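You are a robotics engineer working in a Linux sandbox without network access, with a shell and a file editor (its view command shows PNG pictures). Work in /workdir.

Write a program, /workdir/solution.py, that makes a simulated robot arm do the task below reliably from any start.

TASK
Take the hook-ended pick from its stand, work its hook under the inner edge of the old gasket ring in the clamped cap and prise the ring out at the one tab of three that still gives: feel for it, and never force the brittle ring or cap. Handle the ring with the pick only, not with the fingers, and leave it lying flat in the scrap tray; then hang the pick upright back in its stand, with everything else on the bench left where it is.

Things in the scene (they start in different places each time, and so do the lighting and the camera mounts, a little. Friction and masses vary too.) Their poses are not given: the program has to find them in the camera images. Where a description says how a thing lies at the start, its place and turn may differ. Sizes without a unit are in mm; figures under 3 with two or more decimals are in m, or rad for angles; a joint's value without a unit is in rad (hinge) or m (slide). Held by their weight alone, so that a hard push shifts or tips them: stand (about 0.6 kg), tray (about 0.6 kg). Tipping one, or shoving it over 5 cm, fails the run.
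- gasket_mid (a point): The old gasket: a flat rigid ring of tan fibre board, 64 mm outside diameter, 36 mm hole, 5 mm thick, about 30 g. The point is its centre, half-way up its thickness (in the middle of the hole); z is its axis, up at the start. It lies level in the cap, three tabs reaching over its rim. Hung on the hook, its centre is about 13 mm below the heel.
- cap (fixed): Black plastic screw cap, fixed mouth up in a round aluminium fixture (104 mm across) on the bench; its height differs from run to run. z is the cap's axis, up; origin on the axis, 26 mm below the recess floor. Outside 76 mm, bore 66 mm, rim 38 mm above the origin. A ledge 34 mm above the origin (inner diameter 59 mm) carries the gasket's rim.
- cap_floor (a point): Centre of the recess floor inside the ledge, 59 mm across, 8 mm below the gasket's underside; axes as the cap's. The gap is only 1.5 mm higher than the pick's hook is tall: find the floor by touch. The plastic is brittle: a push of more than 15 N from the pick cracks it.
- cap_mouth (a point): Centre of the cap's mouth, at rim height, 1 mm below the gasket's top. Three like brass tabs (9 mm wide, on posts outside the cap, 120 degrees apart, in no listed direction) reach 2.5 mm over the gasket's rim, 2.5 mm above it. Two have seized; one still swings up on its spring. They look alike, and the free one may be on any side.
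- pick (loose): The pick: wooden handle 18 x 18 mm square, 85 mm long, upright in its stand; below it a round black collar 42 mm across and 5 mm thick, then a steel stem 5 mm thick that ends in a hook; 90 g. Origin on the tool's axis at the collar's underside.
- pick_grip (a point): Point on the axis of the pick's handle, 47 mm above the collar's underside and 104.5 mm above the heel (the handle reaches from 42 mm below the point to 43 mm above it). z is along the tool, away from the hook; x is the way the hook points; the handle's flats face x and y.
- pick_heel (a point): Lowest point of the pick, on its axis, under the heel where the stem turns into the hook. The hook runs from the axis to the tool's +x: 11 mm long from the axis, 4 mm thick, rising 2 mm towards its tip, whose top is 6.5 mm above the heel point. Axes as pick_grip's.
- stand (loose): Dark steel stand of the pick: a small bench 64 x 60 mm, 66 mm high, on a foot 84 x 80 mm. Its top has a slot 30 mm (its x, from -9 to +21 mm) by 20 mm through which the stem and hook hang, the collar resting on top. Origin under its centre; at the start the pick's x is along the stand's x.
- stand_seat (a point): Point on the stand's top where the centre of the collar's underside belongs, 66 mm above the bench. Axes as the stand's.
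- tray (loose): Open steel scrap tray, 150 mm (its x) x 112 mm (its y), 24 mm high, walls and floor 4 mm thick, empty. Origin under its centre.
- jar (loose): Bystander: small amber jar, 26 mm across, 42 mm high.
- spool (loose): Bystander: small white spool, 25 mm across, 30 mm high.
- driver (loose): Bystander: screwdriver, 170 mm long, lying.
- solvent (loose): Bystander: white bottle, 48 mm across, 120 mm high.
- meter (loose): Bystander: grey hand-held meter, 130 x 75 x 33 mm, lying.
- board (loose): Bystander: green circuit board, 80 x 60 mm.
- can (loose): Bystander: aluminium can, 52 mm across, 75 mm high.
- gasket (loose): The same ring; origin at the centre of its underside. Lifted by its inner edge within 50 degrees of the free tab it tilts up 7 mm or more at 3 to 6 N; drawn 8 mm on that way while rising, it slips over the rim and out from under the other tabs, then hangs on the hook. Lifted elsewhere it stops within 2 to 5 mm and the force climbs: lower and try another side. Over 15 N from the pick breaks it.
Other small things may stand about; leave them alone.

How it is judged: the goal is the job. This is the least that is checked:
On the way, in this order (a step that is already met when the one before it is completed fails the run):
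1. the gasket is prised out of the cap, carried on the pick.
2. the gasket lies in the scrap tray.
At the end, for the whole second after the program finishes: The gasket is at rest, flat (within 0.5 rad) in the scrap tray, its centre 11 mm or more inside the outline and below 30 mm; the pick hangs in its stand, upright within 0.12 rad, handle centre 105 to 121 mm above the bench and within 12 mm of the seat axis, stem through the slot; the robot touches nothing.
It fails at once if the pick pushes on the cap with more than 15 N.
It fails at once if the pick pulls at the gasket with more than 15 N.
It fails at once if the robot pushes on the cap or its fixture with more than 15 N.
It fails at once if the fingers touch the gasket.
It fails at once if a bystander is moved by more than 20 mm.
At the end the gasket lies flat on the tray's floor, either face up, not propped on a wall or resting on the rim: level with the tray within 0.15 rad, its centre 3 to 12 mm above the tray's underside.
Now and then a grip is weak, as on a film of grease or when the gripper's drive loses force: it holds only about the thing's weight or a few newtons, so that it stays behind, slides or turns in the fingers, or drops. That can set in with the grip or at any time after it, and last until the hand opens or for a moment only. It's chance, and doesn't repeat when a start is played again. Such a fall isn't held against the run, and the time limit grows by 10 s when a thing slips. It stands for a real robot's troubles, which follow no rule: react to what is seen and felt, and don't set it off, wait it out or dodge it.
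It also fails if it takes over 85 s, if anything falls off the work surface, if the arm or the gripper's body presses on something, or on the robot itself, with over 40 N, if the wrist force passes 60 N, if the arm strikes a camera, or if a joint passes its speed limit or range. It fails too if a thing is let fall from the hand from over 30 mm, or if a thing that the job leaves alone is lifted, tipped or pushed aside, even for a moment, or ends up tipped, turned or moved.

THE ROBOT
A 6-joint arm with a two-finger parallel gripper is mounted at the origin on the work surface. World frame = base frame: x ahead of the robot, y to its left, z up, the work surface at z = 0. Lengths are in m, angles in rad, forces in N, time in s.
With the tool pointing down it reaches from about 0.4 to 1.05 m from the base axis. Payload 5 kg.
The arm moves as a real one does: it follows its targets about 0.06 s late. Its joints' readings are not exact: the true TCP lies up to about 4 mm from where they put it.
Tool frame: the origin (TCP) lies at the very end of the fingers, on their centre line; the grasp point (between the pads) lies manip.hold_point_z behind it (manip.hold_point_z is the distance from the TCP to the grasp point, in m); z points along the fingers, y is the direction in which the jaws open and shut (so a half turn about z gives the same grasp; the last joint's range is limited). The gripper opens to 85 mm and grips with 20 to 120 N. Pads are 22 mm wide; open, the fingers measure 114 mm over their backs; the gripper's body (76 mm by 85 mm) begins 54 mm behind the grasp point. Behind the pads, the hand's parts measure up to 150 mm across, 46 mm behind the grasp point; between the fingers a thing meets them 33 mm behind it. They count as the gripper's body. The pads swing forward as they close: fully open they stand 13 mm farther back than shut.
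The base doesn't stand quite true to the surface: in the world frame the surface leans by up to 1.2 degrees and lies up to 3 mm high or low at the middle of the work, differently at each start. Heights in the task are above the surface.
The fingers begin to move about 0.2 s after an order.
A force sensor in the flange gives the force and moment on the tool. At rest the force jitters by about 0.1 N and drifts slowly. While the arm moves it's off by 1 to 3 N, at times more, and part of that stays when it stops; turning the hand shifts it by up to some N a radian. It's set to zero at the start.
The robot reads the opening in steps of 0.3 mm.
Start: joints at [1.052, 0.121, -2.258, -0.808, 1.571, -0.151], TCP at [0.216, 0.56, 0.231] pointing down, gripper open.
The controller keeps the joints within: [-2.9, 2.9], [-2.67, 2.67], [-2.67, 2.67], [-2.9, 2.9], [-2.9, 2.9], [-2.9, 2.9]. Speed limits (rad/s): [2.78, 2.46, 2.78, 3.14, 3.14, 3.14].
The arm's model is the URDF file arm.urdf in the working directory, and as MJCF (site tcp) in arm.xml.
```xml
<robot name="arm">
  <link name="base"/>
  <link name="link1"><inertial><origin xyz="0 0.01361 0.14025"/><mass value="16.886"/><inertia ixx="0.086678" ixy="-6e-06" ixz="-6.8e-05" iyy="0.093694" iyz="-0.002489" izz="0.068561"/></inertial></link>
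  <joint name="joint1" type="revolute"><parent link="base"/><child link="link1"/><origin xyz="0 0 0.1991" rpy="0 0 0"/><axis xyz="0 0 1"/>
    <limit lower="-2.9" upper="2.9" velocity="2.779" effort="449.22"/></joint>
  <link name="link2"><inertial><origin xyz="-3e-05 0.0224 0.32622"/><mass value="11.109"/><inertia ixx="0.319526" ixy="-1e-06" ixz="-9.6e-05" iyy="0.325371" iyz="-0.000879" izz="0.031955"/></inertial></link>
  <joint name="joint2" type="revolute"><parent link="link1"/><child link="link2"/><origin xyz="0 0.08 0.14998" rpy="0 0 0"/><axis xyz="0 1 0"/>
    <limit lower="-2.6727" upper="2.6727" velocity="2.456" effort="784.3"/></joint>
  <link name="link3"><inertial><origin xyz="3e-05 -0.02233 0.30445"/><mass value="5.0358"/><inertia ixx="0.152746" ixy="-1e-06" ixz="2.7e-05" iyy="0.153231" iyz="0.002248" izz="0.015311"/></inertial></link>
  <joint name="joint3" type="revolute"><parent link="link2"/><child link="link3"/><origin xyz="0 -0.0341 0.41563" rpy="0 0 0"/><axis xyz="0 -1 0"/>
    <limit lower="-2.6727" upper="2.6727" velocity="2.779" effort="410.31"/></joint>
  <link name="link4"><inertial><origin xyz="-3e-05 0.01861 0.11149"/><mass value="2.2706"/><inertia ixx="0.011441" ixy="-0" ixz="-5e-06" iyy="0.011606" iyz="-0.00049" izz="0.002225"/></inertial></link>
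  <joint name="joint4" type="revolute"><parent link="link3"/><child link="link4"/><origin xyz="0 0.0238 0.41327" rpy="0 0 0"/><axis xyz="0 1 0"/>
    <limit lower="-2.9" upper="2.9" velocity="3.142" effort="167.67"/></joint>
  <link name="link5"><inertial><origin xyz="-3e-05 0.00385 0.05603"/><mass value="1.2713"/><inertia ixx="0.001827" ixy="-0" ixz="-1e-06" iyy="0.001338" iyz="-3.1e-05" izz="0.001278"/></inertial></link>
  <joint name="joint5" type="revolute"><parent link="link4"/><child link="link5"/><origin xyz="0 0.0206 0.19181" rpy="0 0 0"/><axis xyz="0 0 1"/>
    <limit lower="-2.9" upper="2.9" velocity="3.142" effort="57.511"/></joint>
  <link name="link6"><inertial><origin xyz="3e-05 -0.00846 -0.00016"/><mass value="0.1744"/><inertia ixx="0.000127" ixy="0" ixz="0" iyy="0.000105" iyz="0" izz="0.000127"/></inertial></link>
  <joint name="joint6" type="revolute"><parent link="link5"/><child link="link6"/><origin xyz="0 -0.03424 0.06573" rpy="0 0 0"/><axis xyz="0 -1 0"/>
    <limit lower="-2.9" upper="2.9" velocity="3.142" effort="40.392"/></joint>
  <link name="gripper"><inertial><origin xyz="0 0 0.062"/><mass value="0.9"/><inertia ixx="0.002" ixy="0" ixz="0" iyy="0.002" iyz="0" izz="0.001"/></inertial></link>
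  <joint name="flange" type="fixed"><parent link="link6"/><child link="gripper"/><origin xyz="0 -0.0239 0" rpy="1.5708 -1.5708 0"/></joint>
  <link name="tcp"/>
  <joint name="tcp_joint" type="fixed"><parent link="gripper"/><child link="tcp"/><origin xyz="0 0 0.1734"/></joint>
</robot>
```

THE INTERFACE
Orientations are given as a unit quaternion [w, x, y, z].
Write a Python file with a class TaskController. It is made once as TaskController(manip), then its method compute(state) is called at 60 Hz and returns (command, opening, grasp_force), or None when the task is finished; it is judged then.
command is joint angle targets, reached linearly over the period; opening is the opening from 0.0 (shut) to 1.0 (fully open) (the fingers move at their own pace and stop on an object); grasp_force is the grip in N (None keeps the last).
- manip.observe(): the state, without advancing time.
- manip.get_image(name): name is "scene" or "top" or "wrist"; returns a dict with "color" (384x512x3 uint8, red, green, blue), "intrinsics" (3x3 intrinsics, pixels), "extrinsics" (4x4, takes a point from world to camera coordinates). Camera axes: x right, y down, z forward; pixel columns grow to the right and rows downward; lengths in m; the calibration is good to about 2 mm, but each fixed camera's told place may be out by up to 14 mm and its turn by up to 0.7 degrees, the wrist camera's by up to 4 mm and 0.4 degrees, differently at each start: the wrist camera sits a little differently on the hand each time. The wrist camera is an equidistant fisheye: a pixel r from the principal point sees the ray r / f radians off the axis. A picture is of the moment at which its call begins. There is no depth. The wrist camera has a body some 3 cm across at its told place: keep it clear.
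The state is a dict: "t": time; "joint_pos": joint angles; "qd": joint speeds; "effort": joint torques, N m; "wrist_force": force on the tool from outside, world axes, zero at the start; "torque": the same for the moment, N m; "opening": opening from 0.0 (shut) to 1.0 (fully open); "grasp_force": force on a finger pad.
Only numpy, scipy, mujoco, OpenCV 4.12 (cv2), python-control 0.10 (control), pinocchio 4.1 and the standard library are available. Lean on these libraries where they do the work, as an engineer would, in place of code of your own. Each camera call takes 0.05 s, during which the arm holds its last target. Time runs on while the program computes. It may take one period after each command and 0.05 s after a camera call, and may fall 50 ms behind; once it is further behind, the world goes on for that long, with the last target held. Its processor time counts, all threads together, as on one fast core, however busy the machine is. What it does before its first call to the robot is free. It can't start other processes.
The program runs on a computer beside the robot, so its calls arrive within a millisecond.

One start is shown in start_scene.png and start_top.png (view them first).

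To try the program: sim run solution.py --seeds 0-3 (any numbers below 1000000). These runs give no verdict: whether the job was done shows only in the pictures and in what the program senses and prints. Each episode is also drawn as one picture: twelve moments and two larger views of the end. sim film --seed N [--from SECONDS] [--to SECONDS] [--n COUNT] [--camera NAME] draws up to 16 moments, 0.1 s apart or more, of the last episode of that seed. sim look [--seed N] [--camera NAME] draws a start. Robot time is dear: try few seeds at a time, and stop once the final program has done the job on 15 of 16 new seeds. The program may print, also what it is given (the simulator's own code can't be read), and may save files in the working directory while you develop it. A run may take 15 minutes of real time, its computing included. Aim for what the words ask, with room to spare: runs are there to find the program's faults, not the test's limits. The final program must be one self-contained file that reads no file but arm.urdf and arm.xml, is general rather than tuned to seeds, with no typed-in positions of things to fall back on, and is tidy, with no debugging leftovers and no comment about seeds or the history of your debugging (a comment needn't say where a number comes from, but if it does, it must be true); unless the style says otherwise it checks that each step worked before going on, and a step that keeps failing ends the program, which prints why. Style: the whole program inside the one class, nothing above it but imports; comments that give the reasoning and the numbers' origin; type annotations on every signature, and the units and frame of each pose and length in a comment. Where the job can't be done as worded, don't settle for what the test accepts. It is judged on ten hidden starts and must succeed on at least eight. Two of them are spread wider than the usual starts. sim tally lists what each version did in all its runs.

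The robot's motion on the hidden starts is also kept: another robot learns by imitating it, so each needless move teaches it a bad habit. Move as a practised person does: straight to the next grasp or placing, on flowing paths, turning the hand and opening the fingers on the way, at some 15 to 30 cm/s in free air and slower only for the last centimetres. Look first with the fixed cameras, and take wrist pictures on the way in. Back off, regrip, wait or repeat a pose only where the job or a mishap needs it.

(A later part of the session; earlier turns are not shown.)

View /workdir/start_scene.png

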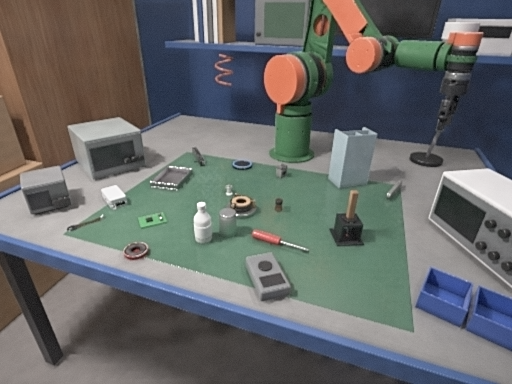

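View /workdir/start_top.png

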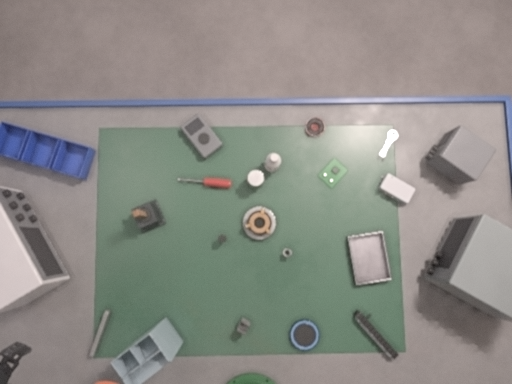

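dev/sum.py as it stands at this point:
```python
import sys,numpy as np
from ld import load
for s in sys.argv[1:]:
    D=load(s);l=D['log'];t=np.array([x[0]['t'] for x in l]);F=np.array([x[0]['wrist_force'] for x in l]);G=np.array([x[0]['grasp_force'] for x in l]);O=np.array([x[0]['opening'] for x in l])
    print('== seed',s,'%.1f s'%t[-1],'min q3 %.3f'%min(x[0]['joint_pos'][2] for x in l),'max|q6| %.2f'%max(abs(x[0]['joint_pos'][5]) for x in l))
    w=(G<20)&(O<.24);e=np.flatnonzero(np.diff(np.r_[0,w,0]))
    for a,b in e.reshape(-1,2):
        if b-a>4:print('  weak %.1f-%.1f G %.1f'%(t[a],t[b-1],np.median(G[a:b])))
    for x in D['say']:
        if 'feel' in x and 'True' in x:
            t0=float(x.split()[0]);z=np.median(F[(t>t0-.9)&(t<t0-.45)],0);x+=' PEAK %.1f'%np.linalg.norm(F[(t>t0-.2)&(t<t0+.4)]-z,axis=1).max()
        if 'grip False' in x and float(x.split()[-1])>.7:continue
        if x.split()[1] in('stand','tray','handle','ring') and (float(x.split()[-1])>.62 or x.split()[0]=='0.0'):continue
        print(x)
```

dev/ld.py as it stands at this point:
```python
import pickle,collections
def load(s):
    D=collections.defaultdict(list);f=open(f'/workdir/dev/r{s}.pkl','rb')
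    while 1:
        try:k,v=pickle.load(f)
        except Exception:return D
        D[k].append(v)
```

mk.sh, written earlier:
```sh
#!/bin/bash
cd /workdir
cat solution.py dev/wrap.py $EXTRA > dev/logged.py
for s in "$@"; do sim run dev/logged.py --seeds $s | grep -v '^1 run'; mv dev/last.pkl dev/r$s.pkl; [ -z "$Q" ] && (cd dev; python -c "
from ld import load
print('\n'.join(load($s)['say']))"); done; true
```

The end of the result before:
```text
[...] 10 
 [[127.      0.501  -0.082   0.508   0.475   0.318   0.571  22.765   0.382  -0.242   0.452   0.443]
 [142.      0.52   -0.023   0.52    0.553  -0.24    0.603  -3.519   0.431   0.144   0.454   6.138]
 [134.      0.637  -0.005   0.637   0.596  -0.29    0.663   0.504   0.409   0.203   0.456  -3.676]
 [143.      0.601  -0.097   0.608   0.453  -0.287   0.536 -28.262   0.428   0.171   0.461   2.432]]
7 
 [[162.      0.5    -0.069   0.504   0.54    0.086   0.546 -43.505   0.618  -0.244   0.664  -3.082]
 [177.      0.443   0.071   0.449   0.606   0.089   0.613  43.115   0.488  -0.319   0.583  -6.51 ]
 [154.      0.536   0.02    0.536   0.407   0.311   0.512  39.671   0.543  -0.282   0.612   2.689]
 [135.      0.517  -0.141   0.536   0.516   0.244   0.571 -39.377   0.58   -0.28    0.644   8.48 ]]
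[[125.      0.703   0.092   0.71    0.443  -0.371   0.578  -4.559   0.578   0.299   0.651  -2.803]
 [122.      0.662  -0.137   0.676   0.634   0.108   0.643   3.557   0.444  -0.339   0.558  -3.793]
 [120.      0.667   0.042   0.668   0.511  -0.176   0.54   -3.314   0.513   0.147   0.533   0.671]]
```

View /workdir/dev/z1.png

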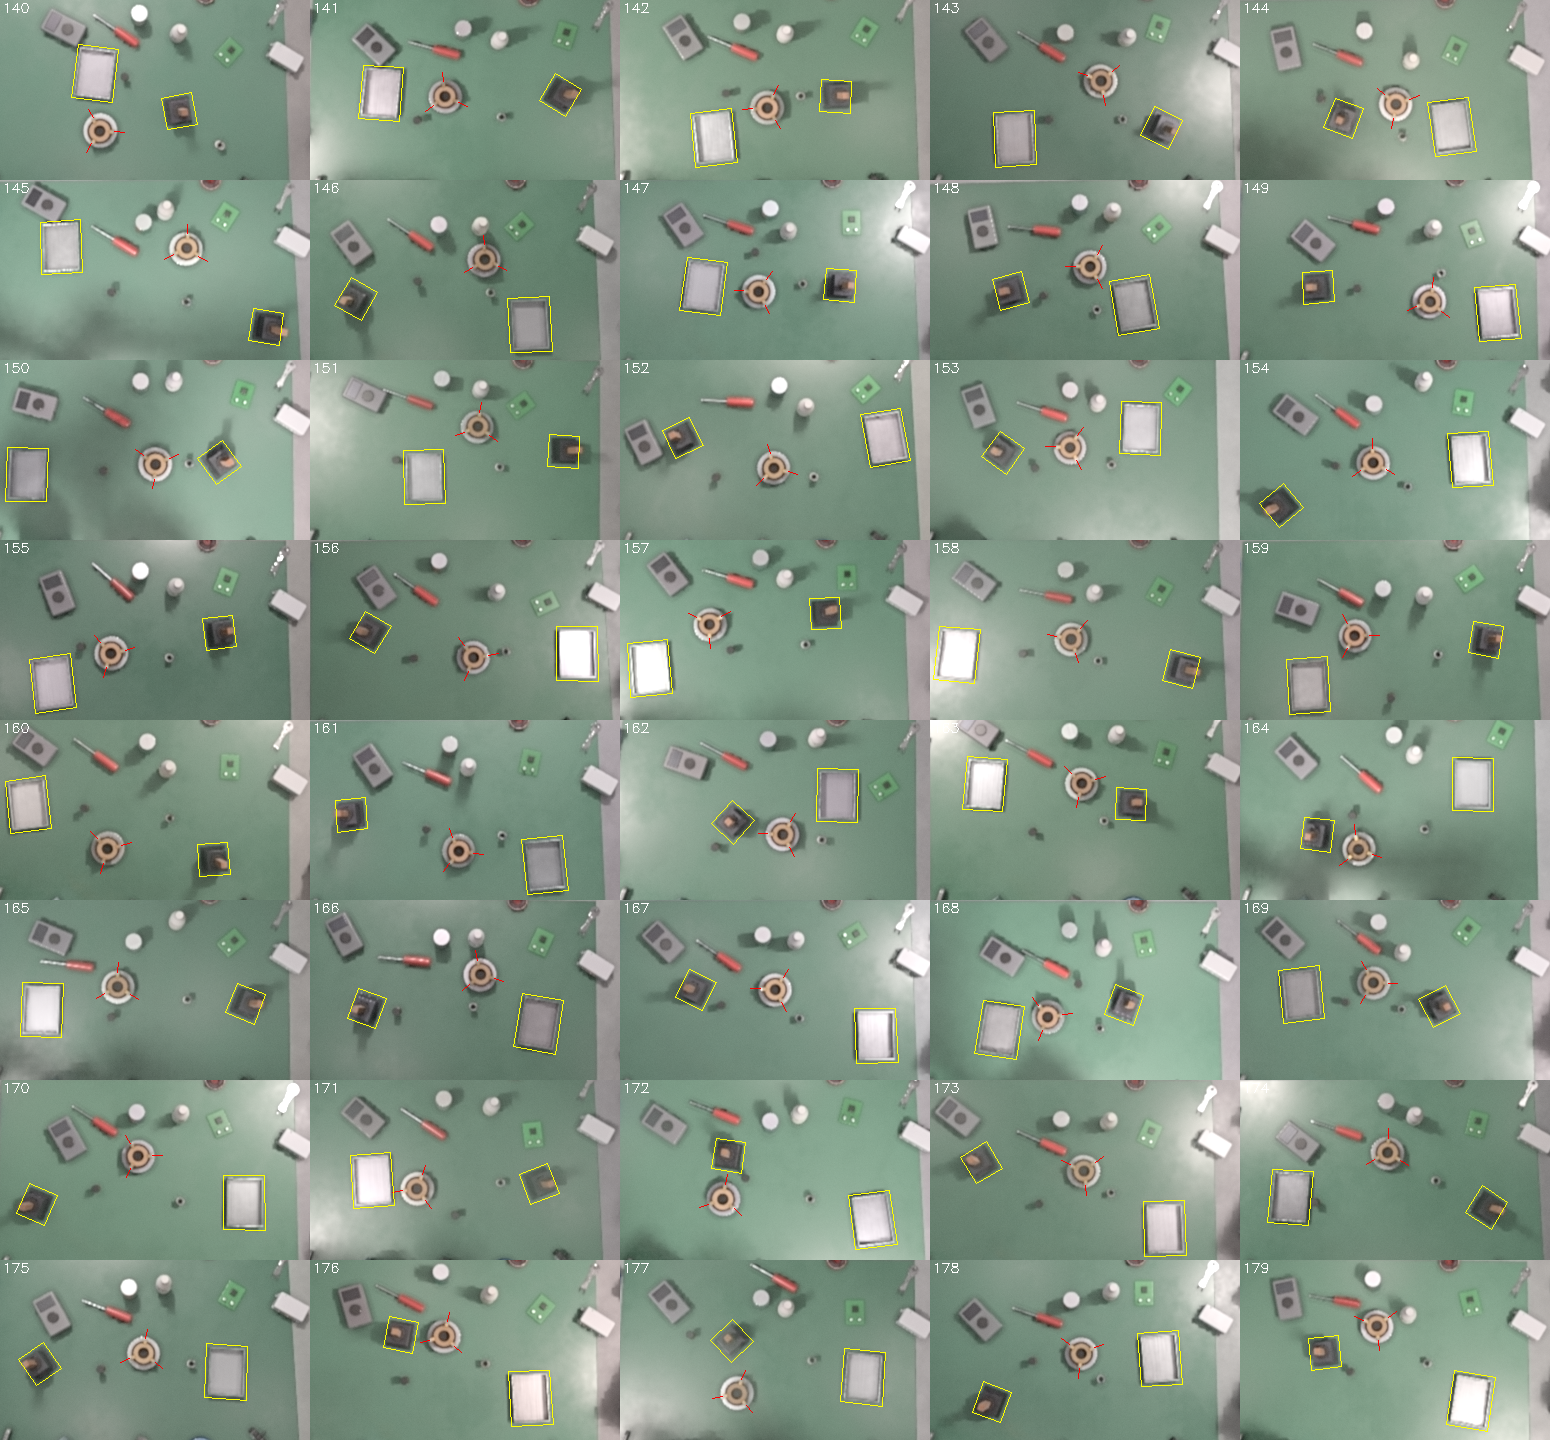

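```bash
cd /workdir && Q=1 dev/mk.sh 129 158 177 146; python dev/sum.py 129 158 177 146
```

```text
seed 129: ran (41.36 s, 0.19 s of it while the program computed)
  peaks (forces smoothed over 0.04 s; joint_speed as a share of its limit): {'wrist_N': 10.03, 'joint_speed': 0.57}
seed 129 drawn, picture: /workdir/pics/film_46_129.png
seed 158: ran (31.54 s, 0.11 s of it while the program computed)
  peaks (forces smoothed over 0.04 s; joint_speed as a share of its limit): {'wrist_N': 9.11, 'joint_speed': 0.46}
seed 158 drawn, picture: /workdir/pics/film_47_158.png
seed 177: ran (44.32 s, 0.15 s of it while the program computed)
  peaks (forces smoothed over 0.04 s; joint_speed as a share of its limit): {'wrist_N': 8.86, 'joint_speed': 0.66}
  printed:
    4.8 s: the grip has gone limp; taking a new grip at the stand.
seed 177 drawn, picture: /workdir/pics/film_48_177.png
seed 146: ran (41.18 s, 0.11 s of it while the program computed)
  peaks (forces smoothed over 0.04 s; joint_speed as a share of its limit): {'wrist_N': 13.79, 'joint_speed': 0.57}
seed 146 drawn, picture: /workdir/pics/film_49_146.png
== seed 129 40.0 s min q3 -2.649 max|q6| 2.22
  2.0 stand [ 0.3972  0.1745  0.0027  0.9256 -0.0037  0.0053] 0.6186
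 10.2 feel _find_floor 2.5 True ahead -3.1 side 0.1 z -16.5 pk 2.7 PEAK 4.6
 12.0 feel _try_tab 2 True ahead 16.5 side -0.1 z -15.8 pk 2.1 PEAK 3.3
 13.2 feel _try_tab 7 True ahead 16.2 side -0.2 z -11.4 pk 7.1 PEAK 10.1
 14.6 feel _find_free_tab 2.7 True ahead 15.9 side 0.3 z -16.7 pk 6.9 PEAK 5.1
 18.2 feel _try_tab 2 True ahead 15.6 side 0.0 z -16.0 pk 2.7 PEAK 4.0
 19.5 feel _try_tab 7 True ahead 14.3 side -0.3 z -10.9 pk 8.0 PEAK 8.3
 20.9 feel _find_free_tab 2.7 True ahead 15.6 side 0.0 z -16.5 pk 6.8 PEAK 5.3
 24.5 feel _try_tab 2 True ahead 16.0 side -0.1 z -15.8 pk 2.3 PEAK 3.3
 26.2 feel _try_tab 7 False ahead 15.5 side 0.0 z -8.4 pk 4.8
 27.2 feel _draw_out 6 False ahead 20.9 side -0.9 z -3.0 pk 4.6
 28.2 feel _draw_out 5 False ahead 23.3 side 0.2 z 8.7 pk 4.1
 29.4 ring [ 0.5201 -0.0716  0.0401] 0.1969
 29.4 on_hook True
 30.8 tray [ 0.4379 -0.2514  0.0038  0.0779] 0.5486
 33.6 feel _scrap_gasket 6 False ahead -117.0 side -165.9 z -35.7 pk 2.2
 38.7 feel _seat_pick 2.5 True ahead -0.1 side -0.1 z -0.8 pk 2.0 PEAK 9.1
== seed 158 30.2 s min q3 -2.598 max|q6| 1.54
 11.2 feel _find_floor 2.5 True ahead -3.0 side -0.1 z -12.7 pk 2.7 PEAK 3.9
 13.2 feel _try_tab 2 True ahead 18.6 side 0.0 z -12.0 pk 2.3 PEAK 3.2
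 15.1 feel _try_tab 7 False ahead 18.2 side 0.1 z -4.6 pk 5.9
 16.1 feel _draw_out 6 False ahead 24.1 side -0.0 z 0.2 pk 5.3
 17.0 feel _draw_out 5 False ahead 25.8 side -0.4 z 13.0 pk 4.5
 18.2 ring [ 0.5274 -0.013   0.0266] 0.2529
 18.2 on_hook True
 23.0 feel _scrap_gasket 6 False ahead -74.2 side 350.4 z -31.7 pk 2.2
 28.8 feel _seat_pick 2.5 True ahead -0.5 side 0.3 z -0.0 pk 2.0 PEAK 6.3
== seed 177 43.0 s min q3 -2.640 max|q6| 2.43
  weak 4.7-7.2 G 9.6
  7.0 feel _seat_pick 2.5 False ahead -0.0 side -0.0 z -4.0 pk 2.6
  7.0    grip True [ 3.7 -0.7] 0.9014
 12.8 feel _find_floor 2.5 True ahead -3.1 side 0.1 z -11.5 pk 2.4 PEAK 4.4
 14.7 feel _try_tab 2 True ahead 17.1 side 0.1 z -10.8 pk 2.3 PEAK 2.4
 15.9 feel _try_tab 7 True ahead 16.8 side 0.1 z -6.5 pk 7.3 PEAK 9.0
 17.0 feel _find_free_tab 2.7 True ahead 17.2 side -0.3 z -11.4 pk 7.5 PEAK 4.8
 20.4 feel _try_tab 2 True ahead 12.4 side 0.1 z -10.7 pk 5.3 PEAK 5.3
 21.8 feel _try_tab 7 True ahead 11.8 side -0.0 z -5.1 pk 7.4 PEAK 8.8
 23.1 feel _find_free_tab 2.7 True ahead 11.8 side 0.0 z -11.1 pk 6.4 PEAK 6.5
 26.3 feel _try_tab 2 True ahead 13.5 side -0.0 z -10.8 pk 1.8 PEAK 3.6
 28.1 feel _try_tab 7 False ahead 13.0 side -0.5 z -3.1 pk 4.9
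 29.1 feel _draw_out 6 False ahead 18.9 side -0.2 z 1.4 pk 3.9
 30.0 feel _draw_out 5 False ahead 20.5 side -0.5 z 14.1 pk 5.4
 31.3 ring [0.4162 0.0773 0.0294] 0.2113
 31.3 on_hook True
 36.4 feel _scrap_gasket 6 False ahead 89.4 side -392.4 z -20.3 pk 2.2
 41.6 feel _seat_pick 2.5 True ahead 0.3 side -0.0 z -1.2 pk 3.9 PEAK 10.2
== seed 146 39.8 s min q3 -2.642 max|q6| 2.48
  1.7 stand [ 0.483   0.2857 -0.0166  1.0329 -0.0113  0.014 ] 0.5991
  1.7 handle [ 0.483   0.2878 -0.0097 -0.5491] 0.5318
  6.4 ring [ 0.6039 -0.1164  0.0417] 0.6151
  8.8 feel _find_floor 2.5 True ahead -3.1 side 0.3 z -9.5 pk 2.7 PEAK 5.0
 10.8 feel _try_tab 2 True ahead 18.4 side -0.0 z -8.8 pk 2.1 PEAK 3.4
 12.2 feel _try_tab 7 True ahead 17.9 side -0.3 z -3.3 pk 7.2 PEAK 7.6
 13.6 feel _find_free_tab 2.7 True ahead 17.8 side 0.7 z -9.2 pk 7.4 PEAK 5.6
 17.4 feel _try_tab 2 True ahead 17.0 side 0.0 z -9.0 pk 2.2 PEAK 3.1
 18.6 feel _try_tab 7 True ahead 16.3 side 0.1 z -4.3 pk 7.4 PEAK 7.4
 20.0 feel _find_free_tab 2.7 True ahead 16.8 side -0.1 z -9.8 pk 7.0 PEAK 6.3
 23.8 feel _try_tab 2 True ahead 17.0 side 0.0 z -8.8 pk 2.3 PEAK 4.3
 25.5 feel _try_tab 7 False ahead 16.7 side -0.0 z -1.5 pk 4.2
 26.4 feel _draw_out 6 False ahead 22.2 side -0.2 z 3.6 pk 4.3
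 27.4 feel _draw_out 5 False ahead 24.4 side 0.2 z 15.6 pk 4.8
 28.6 ring [ 0.6085 -0.092   0.0225] 0.2857
 28.6 on_hook True
 33.0 feel _scrap_gasket 6 False ahead -202.3 side -135.0 z -16.6 pk 2.0
 38.5 feel _seat_pick 2.5 True ahead 0.0 side -0.1 z -0.1 pk 1.7 PEAK 7.0
```

View /workdir/pics/film_46_129.png

View /workdir/pics/film_48_177.png

```bash
cd /workdir && python dev/show.py 177; cat dev/wrap.py; cat dev/show.py; cd dev; python -c "
from ld import load
for s in (177,146):print('\n'.join(load(s)['say'][:22]))"
```

View /workdir/dev/z.png

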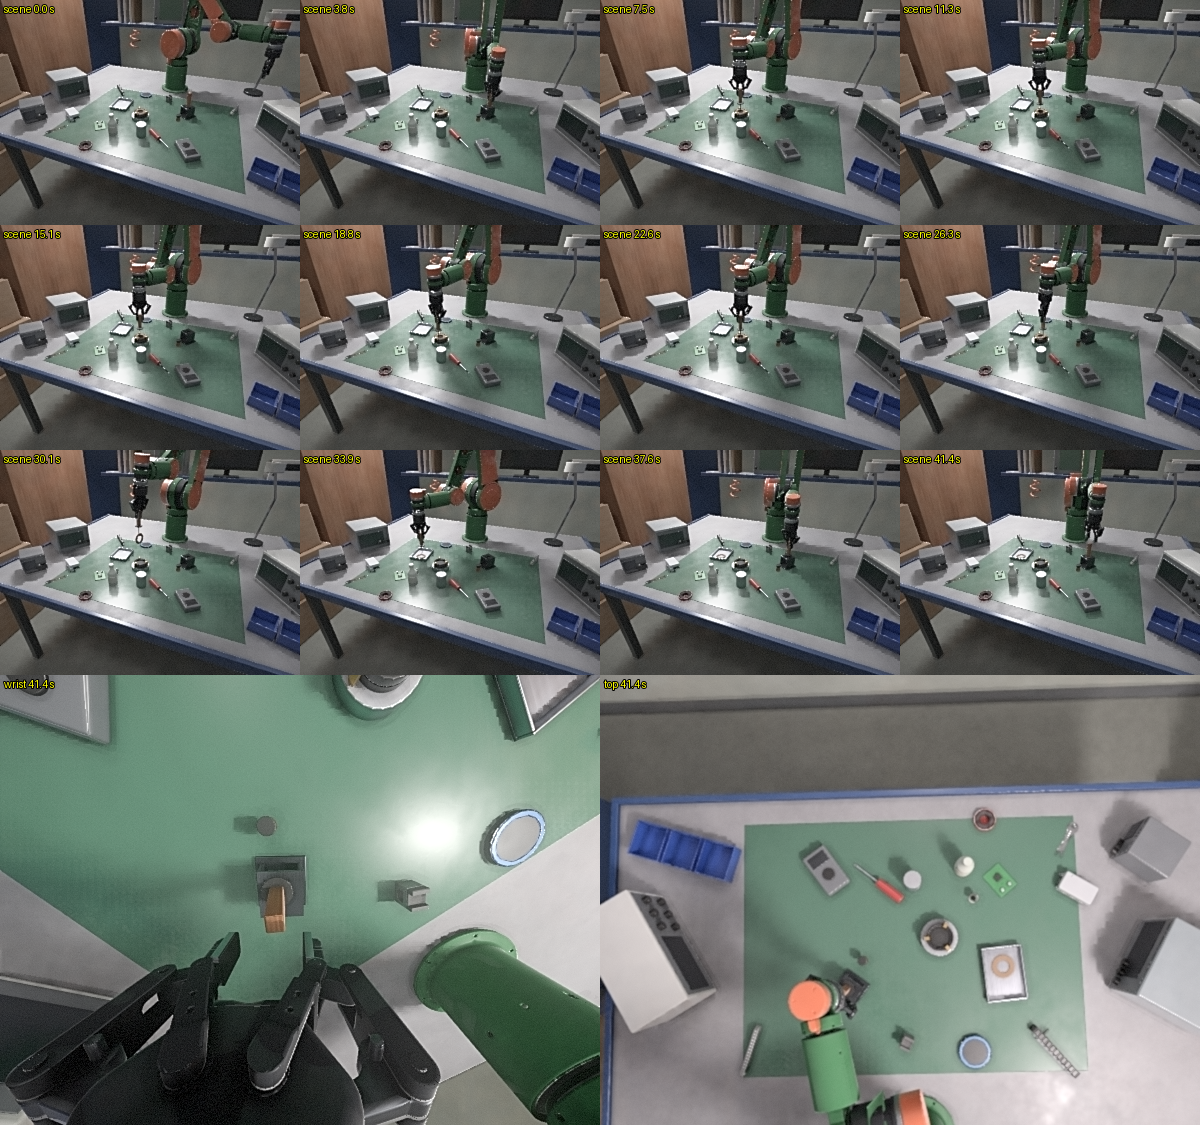

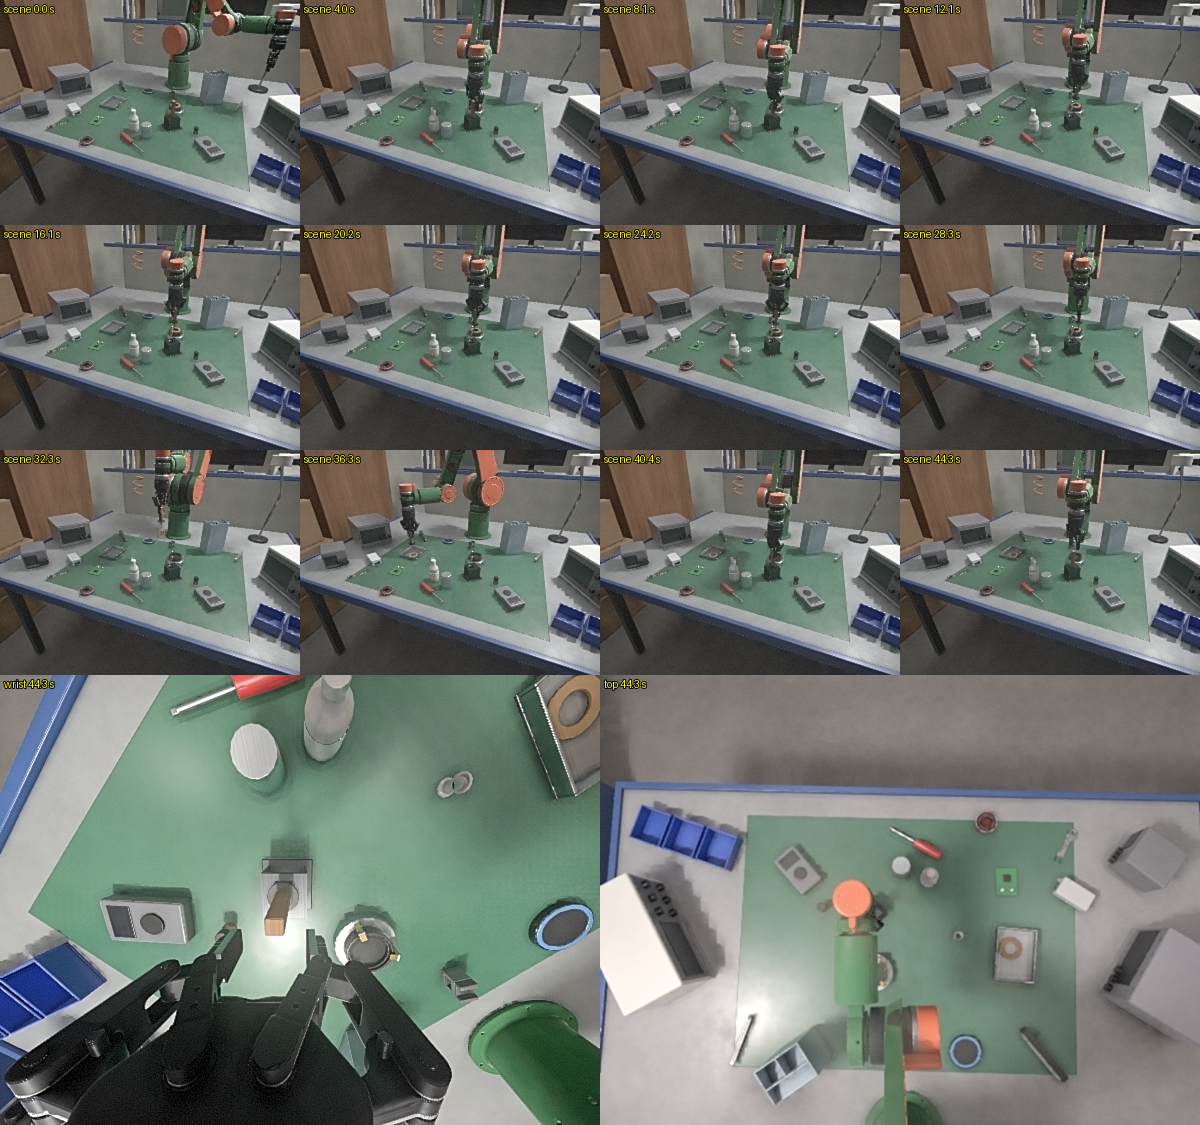

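```text

import pickle,sys
np.set_printoptions(precision=4,suppress=True,linewidth=160)
_Base=TaskController
class _M:
    def __init__(s,m,o): s.m=m;s.o=o;s.hold_point_z=m.hold_point_z
    def observe(s): return s.m.observe()
    def get_image(s,n):
        im=s.m.get_image(n);s.o.put('pics',(n,s.o.state,dict(im)));return im
class TaskController(_Base):
    def __init__(s,m):
        s.f=open('/workdir/dev/last.pkl','wb');super().__init__(_M(m,s))
    def put(s,k,v): pickle.dump((k,v),s.f);s.f.flush()
    def say(s,*a): s.put('say','%5.1f '%s.state['t']+' '.join('%.4g'%x if isinstance(x,float) else str(x) for x in a))
    def compute(s,st):
        r=super().compute(st);s.put('log',(st,s.pose.copy(),np.r_[s._hand(st['joint_pos'])[0],st['joint_pos'][0]-st['joint_pos'][5],0]))
        return r
    def _feel(s,way,limit,*a,**k):
        f=sys._getframe(1)
        while f.f_code.co_name=='_feel':f=f.f_back
        n=f.f_code.co_name;z=np.median(s.forces,axis=0);g=super()._feel(way,limit,*a,**k);pk=0
        try:
            while 1:
                next(g);pk=max(pk,np.linalg.norm(s.forces[-1]-z));yield
        except StopIteration as e: r=e.value
        if n=='_lower' and not r:return r
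        ref={'_seat_pick':s.seat}.get(n,s.ring);d=s._heel()-ref[:3];a=s._along(s.pose[3]+s.hook)[:2]
        s.say('feel',n,limit,r,'ahead %.1f side %.1f z %.1f pk %.1f'%(d[:2]@a*1e3,(a[0]*d[1]-a[1]*d[0])*1e3,d[2]*1e3,pk));return r
    def _fit_held(s,im,g):
        r=super()._fit_held(im,g);s.lh=max(r,getattr(s,'lh',r),key=lambda x:x[1]);return r
    def _follow_grip(s,im):
        o=s.held_seen;s.lh=(o,0.);r=super()._follow_grip(im);s.say('   grip',r,np.round((s.lh[0]-o)[[2,5]]*1e3,1),s.lh[1]);return r
    def _fit_ring(s,*a):
        r=super()._fit_ring(*a);s.say('ring',r[0][:3],r[1]);return r
    def _fit(s,*a):
        r=super()._fit(*a)
        if a[4]==16:s.say('handle',r[0][:4],r[1])
        return r
    def _fit_stand(s,*a):
        r=super()._fit_stand(*a)
        if a[0]['fisheye']:s.say('stand',r[0],r[1]);s.put('stand',(a[0]['color'],a[0]['intrinsics'],a[0]['extrinsics'],r))
        return r
    def _fit_tray(s,*a):
        r=super()._fit_tray(*a)
        if not a[3]:s.say('tray',r[0][:4],r[1])
        return r
    def _on_hook(s,im):
        r=super()._on_hook(im);s.say('on_hook',r);return r
import pickle,cv2,numpy as np,sys
import matplotlib;matplotlib.use('Agg');import matplotlib.pyplot as plt
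from ld import load;D=load(sys.argv[1]);l=D['log']
t0,t1=(float(sys.argv[2]),float(sys.argv[3])) if len(sys.argv)>2 else (0,999)
l=[x for x in l if t0<x[0]['t']<t1]
t=[x[0]['t'] for x in l];f,a=plt.subplots(5,figsize=(16,12),sharex=True)
a[0].plot(t,[x[0]['wrist_force'] for x in l]);a[1].plot(t,[x[2][2]*1000 for x in l]);a[1].plot(t,[x[1][2]*1000 for x in l])
P=np.array([x[2] for x in l]);a[2].plot(t,(P[:,:2]-P[0,:2])*1000)
a[3].plot(t[1:],np.linalg.norm(np.diff(P[:,:3],axis=0),axis=1)/np.diff(t));a[3].twinx().plot(t,P[:,3],'r')
a[4].plot(t,[x[0]['grasp_force'] for x in l]);a[4].plot(t,[x[0]['opening']*85 for x in l])
[x.grid() for x in a];plt.tight_layout();plt.savefig('/workdir/dev/f.png')
ims=[]
for n,s,im in D['pics']:
    if n=='wrist' and t0<s['t']<t1:
        v=cv2.resize((255*(im['color'][100:330,110:340]/255)**.7).astype(np.uint8),(310,310),interpolation=cv2.INTER_CUBIC);cv2.putText(v,'%.1f'%s['t'],(3,18),0,.6,(255,255,0),2);ims.append(v)
while len(ims)%5 or not ims:ims.append(np.zeros((310,310,3),np.uint8))
cv2.imwrite('/workdir/dev/z.png',np.vstack([np.hstack(ims[i:i+5]) for i in range(0,len(ims),5)])[...,::-1])
  0.0 ring [0.4396 0.0893 0.045 ] 0.6469
  0.0 tray [ 0.499  -0.308   0.     -0.0663] 0.9042
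  2.5 stand [ 0.5946  0.1152 -0.0068 -0.7773 -0.0099 -0.0103] 0.9111
  2.5 stand [ 0.5946  0.1152 -0.0074 -0.7786 -0.0098 -0.0107] 0.9201
  2.5 stand [ 0.5929  0.1182 -0.012   0.7734  0.0036  0.0033] 0.6216
  2.5 handle [ 0.5944  0.1155 -0.0075 -0.7782] 0.9129
  3.3 stand [ 0.5945  0.1161 -0.008  -0.7779 -0.0085 -0.0091] 0.8406
  3.3 stand [ 0.5945  0.116  -0.008  -0.7789 -0.008  -0.0087] 0.842
  3.3 handle [ 0.5941  0.1166 -0.0082 -0.7891] 0.7889
  4.8    grip False [ 0. -1.] 0.8996
  7.0 feel _seat_pick 2.5 False ahead -0.0 side -0.0 z -4.0 pk 2.6
  7.0    grip True [ 3.7 -0.7] 0.9014
  7.4 handle [ 0.5953  0.1179 -0.0084 -0.7909] 0.766
  8.5    grip False [-0.1  0.6] 0.8996
 10.0    grip False [ 0.2 -1.6] 0.8848
 10.0 ring [0.4301 0.0939 0.0357] 0.8538
 10.8    grip False [-0.1 -0.3] 0.8968
 10.8 ring [0.4311 0.0934 0.0358] 0.706
 12.8 feel _find_floor 2.5 True ahead -3.1 side 0.1 z -11.5 pk 2.4
 14.7 feel _try_tab 2 True ahead 17.1 side 0.1 z -10.8 pk 2.3
 15.9 feel _try_tab 7 True ahead 16.8 side 0.1 z -6.5 pk 7.3
 15.9    grip False [0.1 6.6] 0.8475
  0.0 ring [ 0.6088 -0.1057  0.045 ] 0.6458
  0.0 tray [ 0.4075 -0.2489  0.0002  0.0393] 0.852
  1.7 stand [ 0.4826  0.2867 -0.0086 -0.55   -0.0114 -0.0006] 0.7334
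  1.7 stand [ 0.4824  0.2866 -0.0097 -0.5532 -0.0018  0.0005] 0.6972
  1.7 stand [ 0.483   0.2857 -0.0166  1.0329 -0.0113  0.014 ] 0.5991
  1.7 handle [ 0.483   0.2878 -0.0097 -0.5491] 0.5318
  2.5 stand [ 0.481   0.2904 -0.0112 -0.5421 -0.0162  0.0073] 0.7613
  2.5 stand [ 0.4808  0.2904 -0.0115 -0.5386 -0.0196  0.0095] 0.8098
  2.5 handle [ 0.4804  0.2907 -0.0117 -0.5463] 0.669
  4.2    grip False [-0.1 -0.5] 0.8704
  6.4    grip False [-0.   4.3] 0.9012
  6.4 ring [ 0.6039 -0.1164  0.0417] 0.6151
  7.1    grip False [-0.4  6.8] 0.8988
  7.1 ring [ 0.605  -0.1121  0.0329] 0.7423
  8.8 feel _find_floor 2.5 True ahead -3.1 side 0.3 z -9.5 pk 2.7
 10.8 feel _try_tab 2 True ahead 18.4 side -0.0 z -8.8 pk 2.1
 12.2 feel _try_tab 7 True ahead 17.9 side -0.3 z -3.3 pk 7.2
 12.2    grip False [-0.4  8. ] 0.8449
 13.6 feel _find_free_tab 2.7 True ahead 17.8 side 0.7 z -9.2 pk 7.4
 17.4 feel _try_tab 2 True ahead 17.0 side 0.0 z -9.0 pk 2.2
 18.6 feel _try_tab 7 True ahead 16.3 side 0.1 z -4.3 pk 7.4
 18.6    grip False [-0.3 -2.7] 0.9075
```

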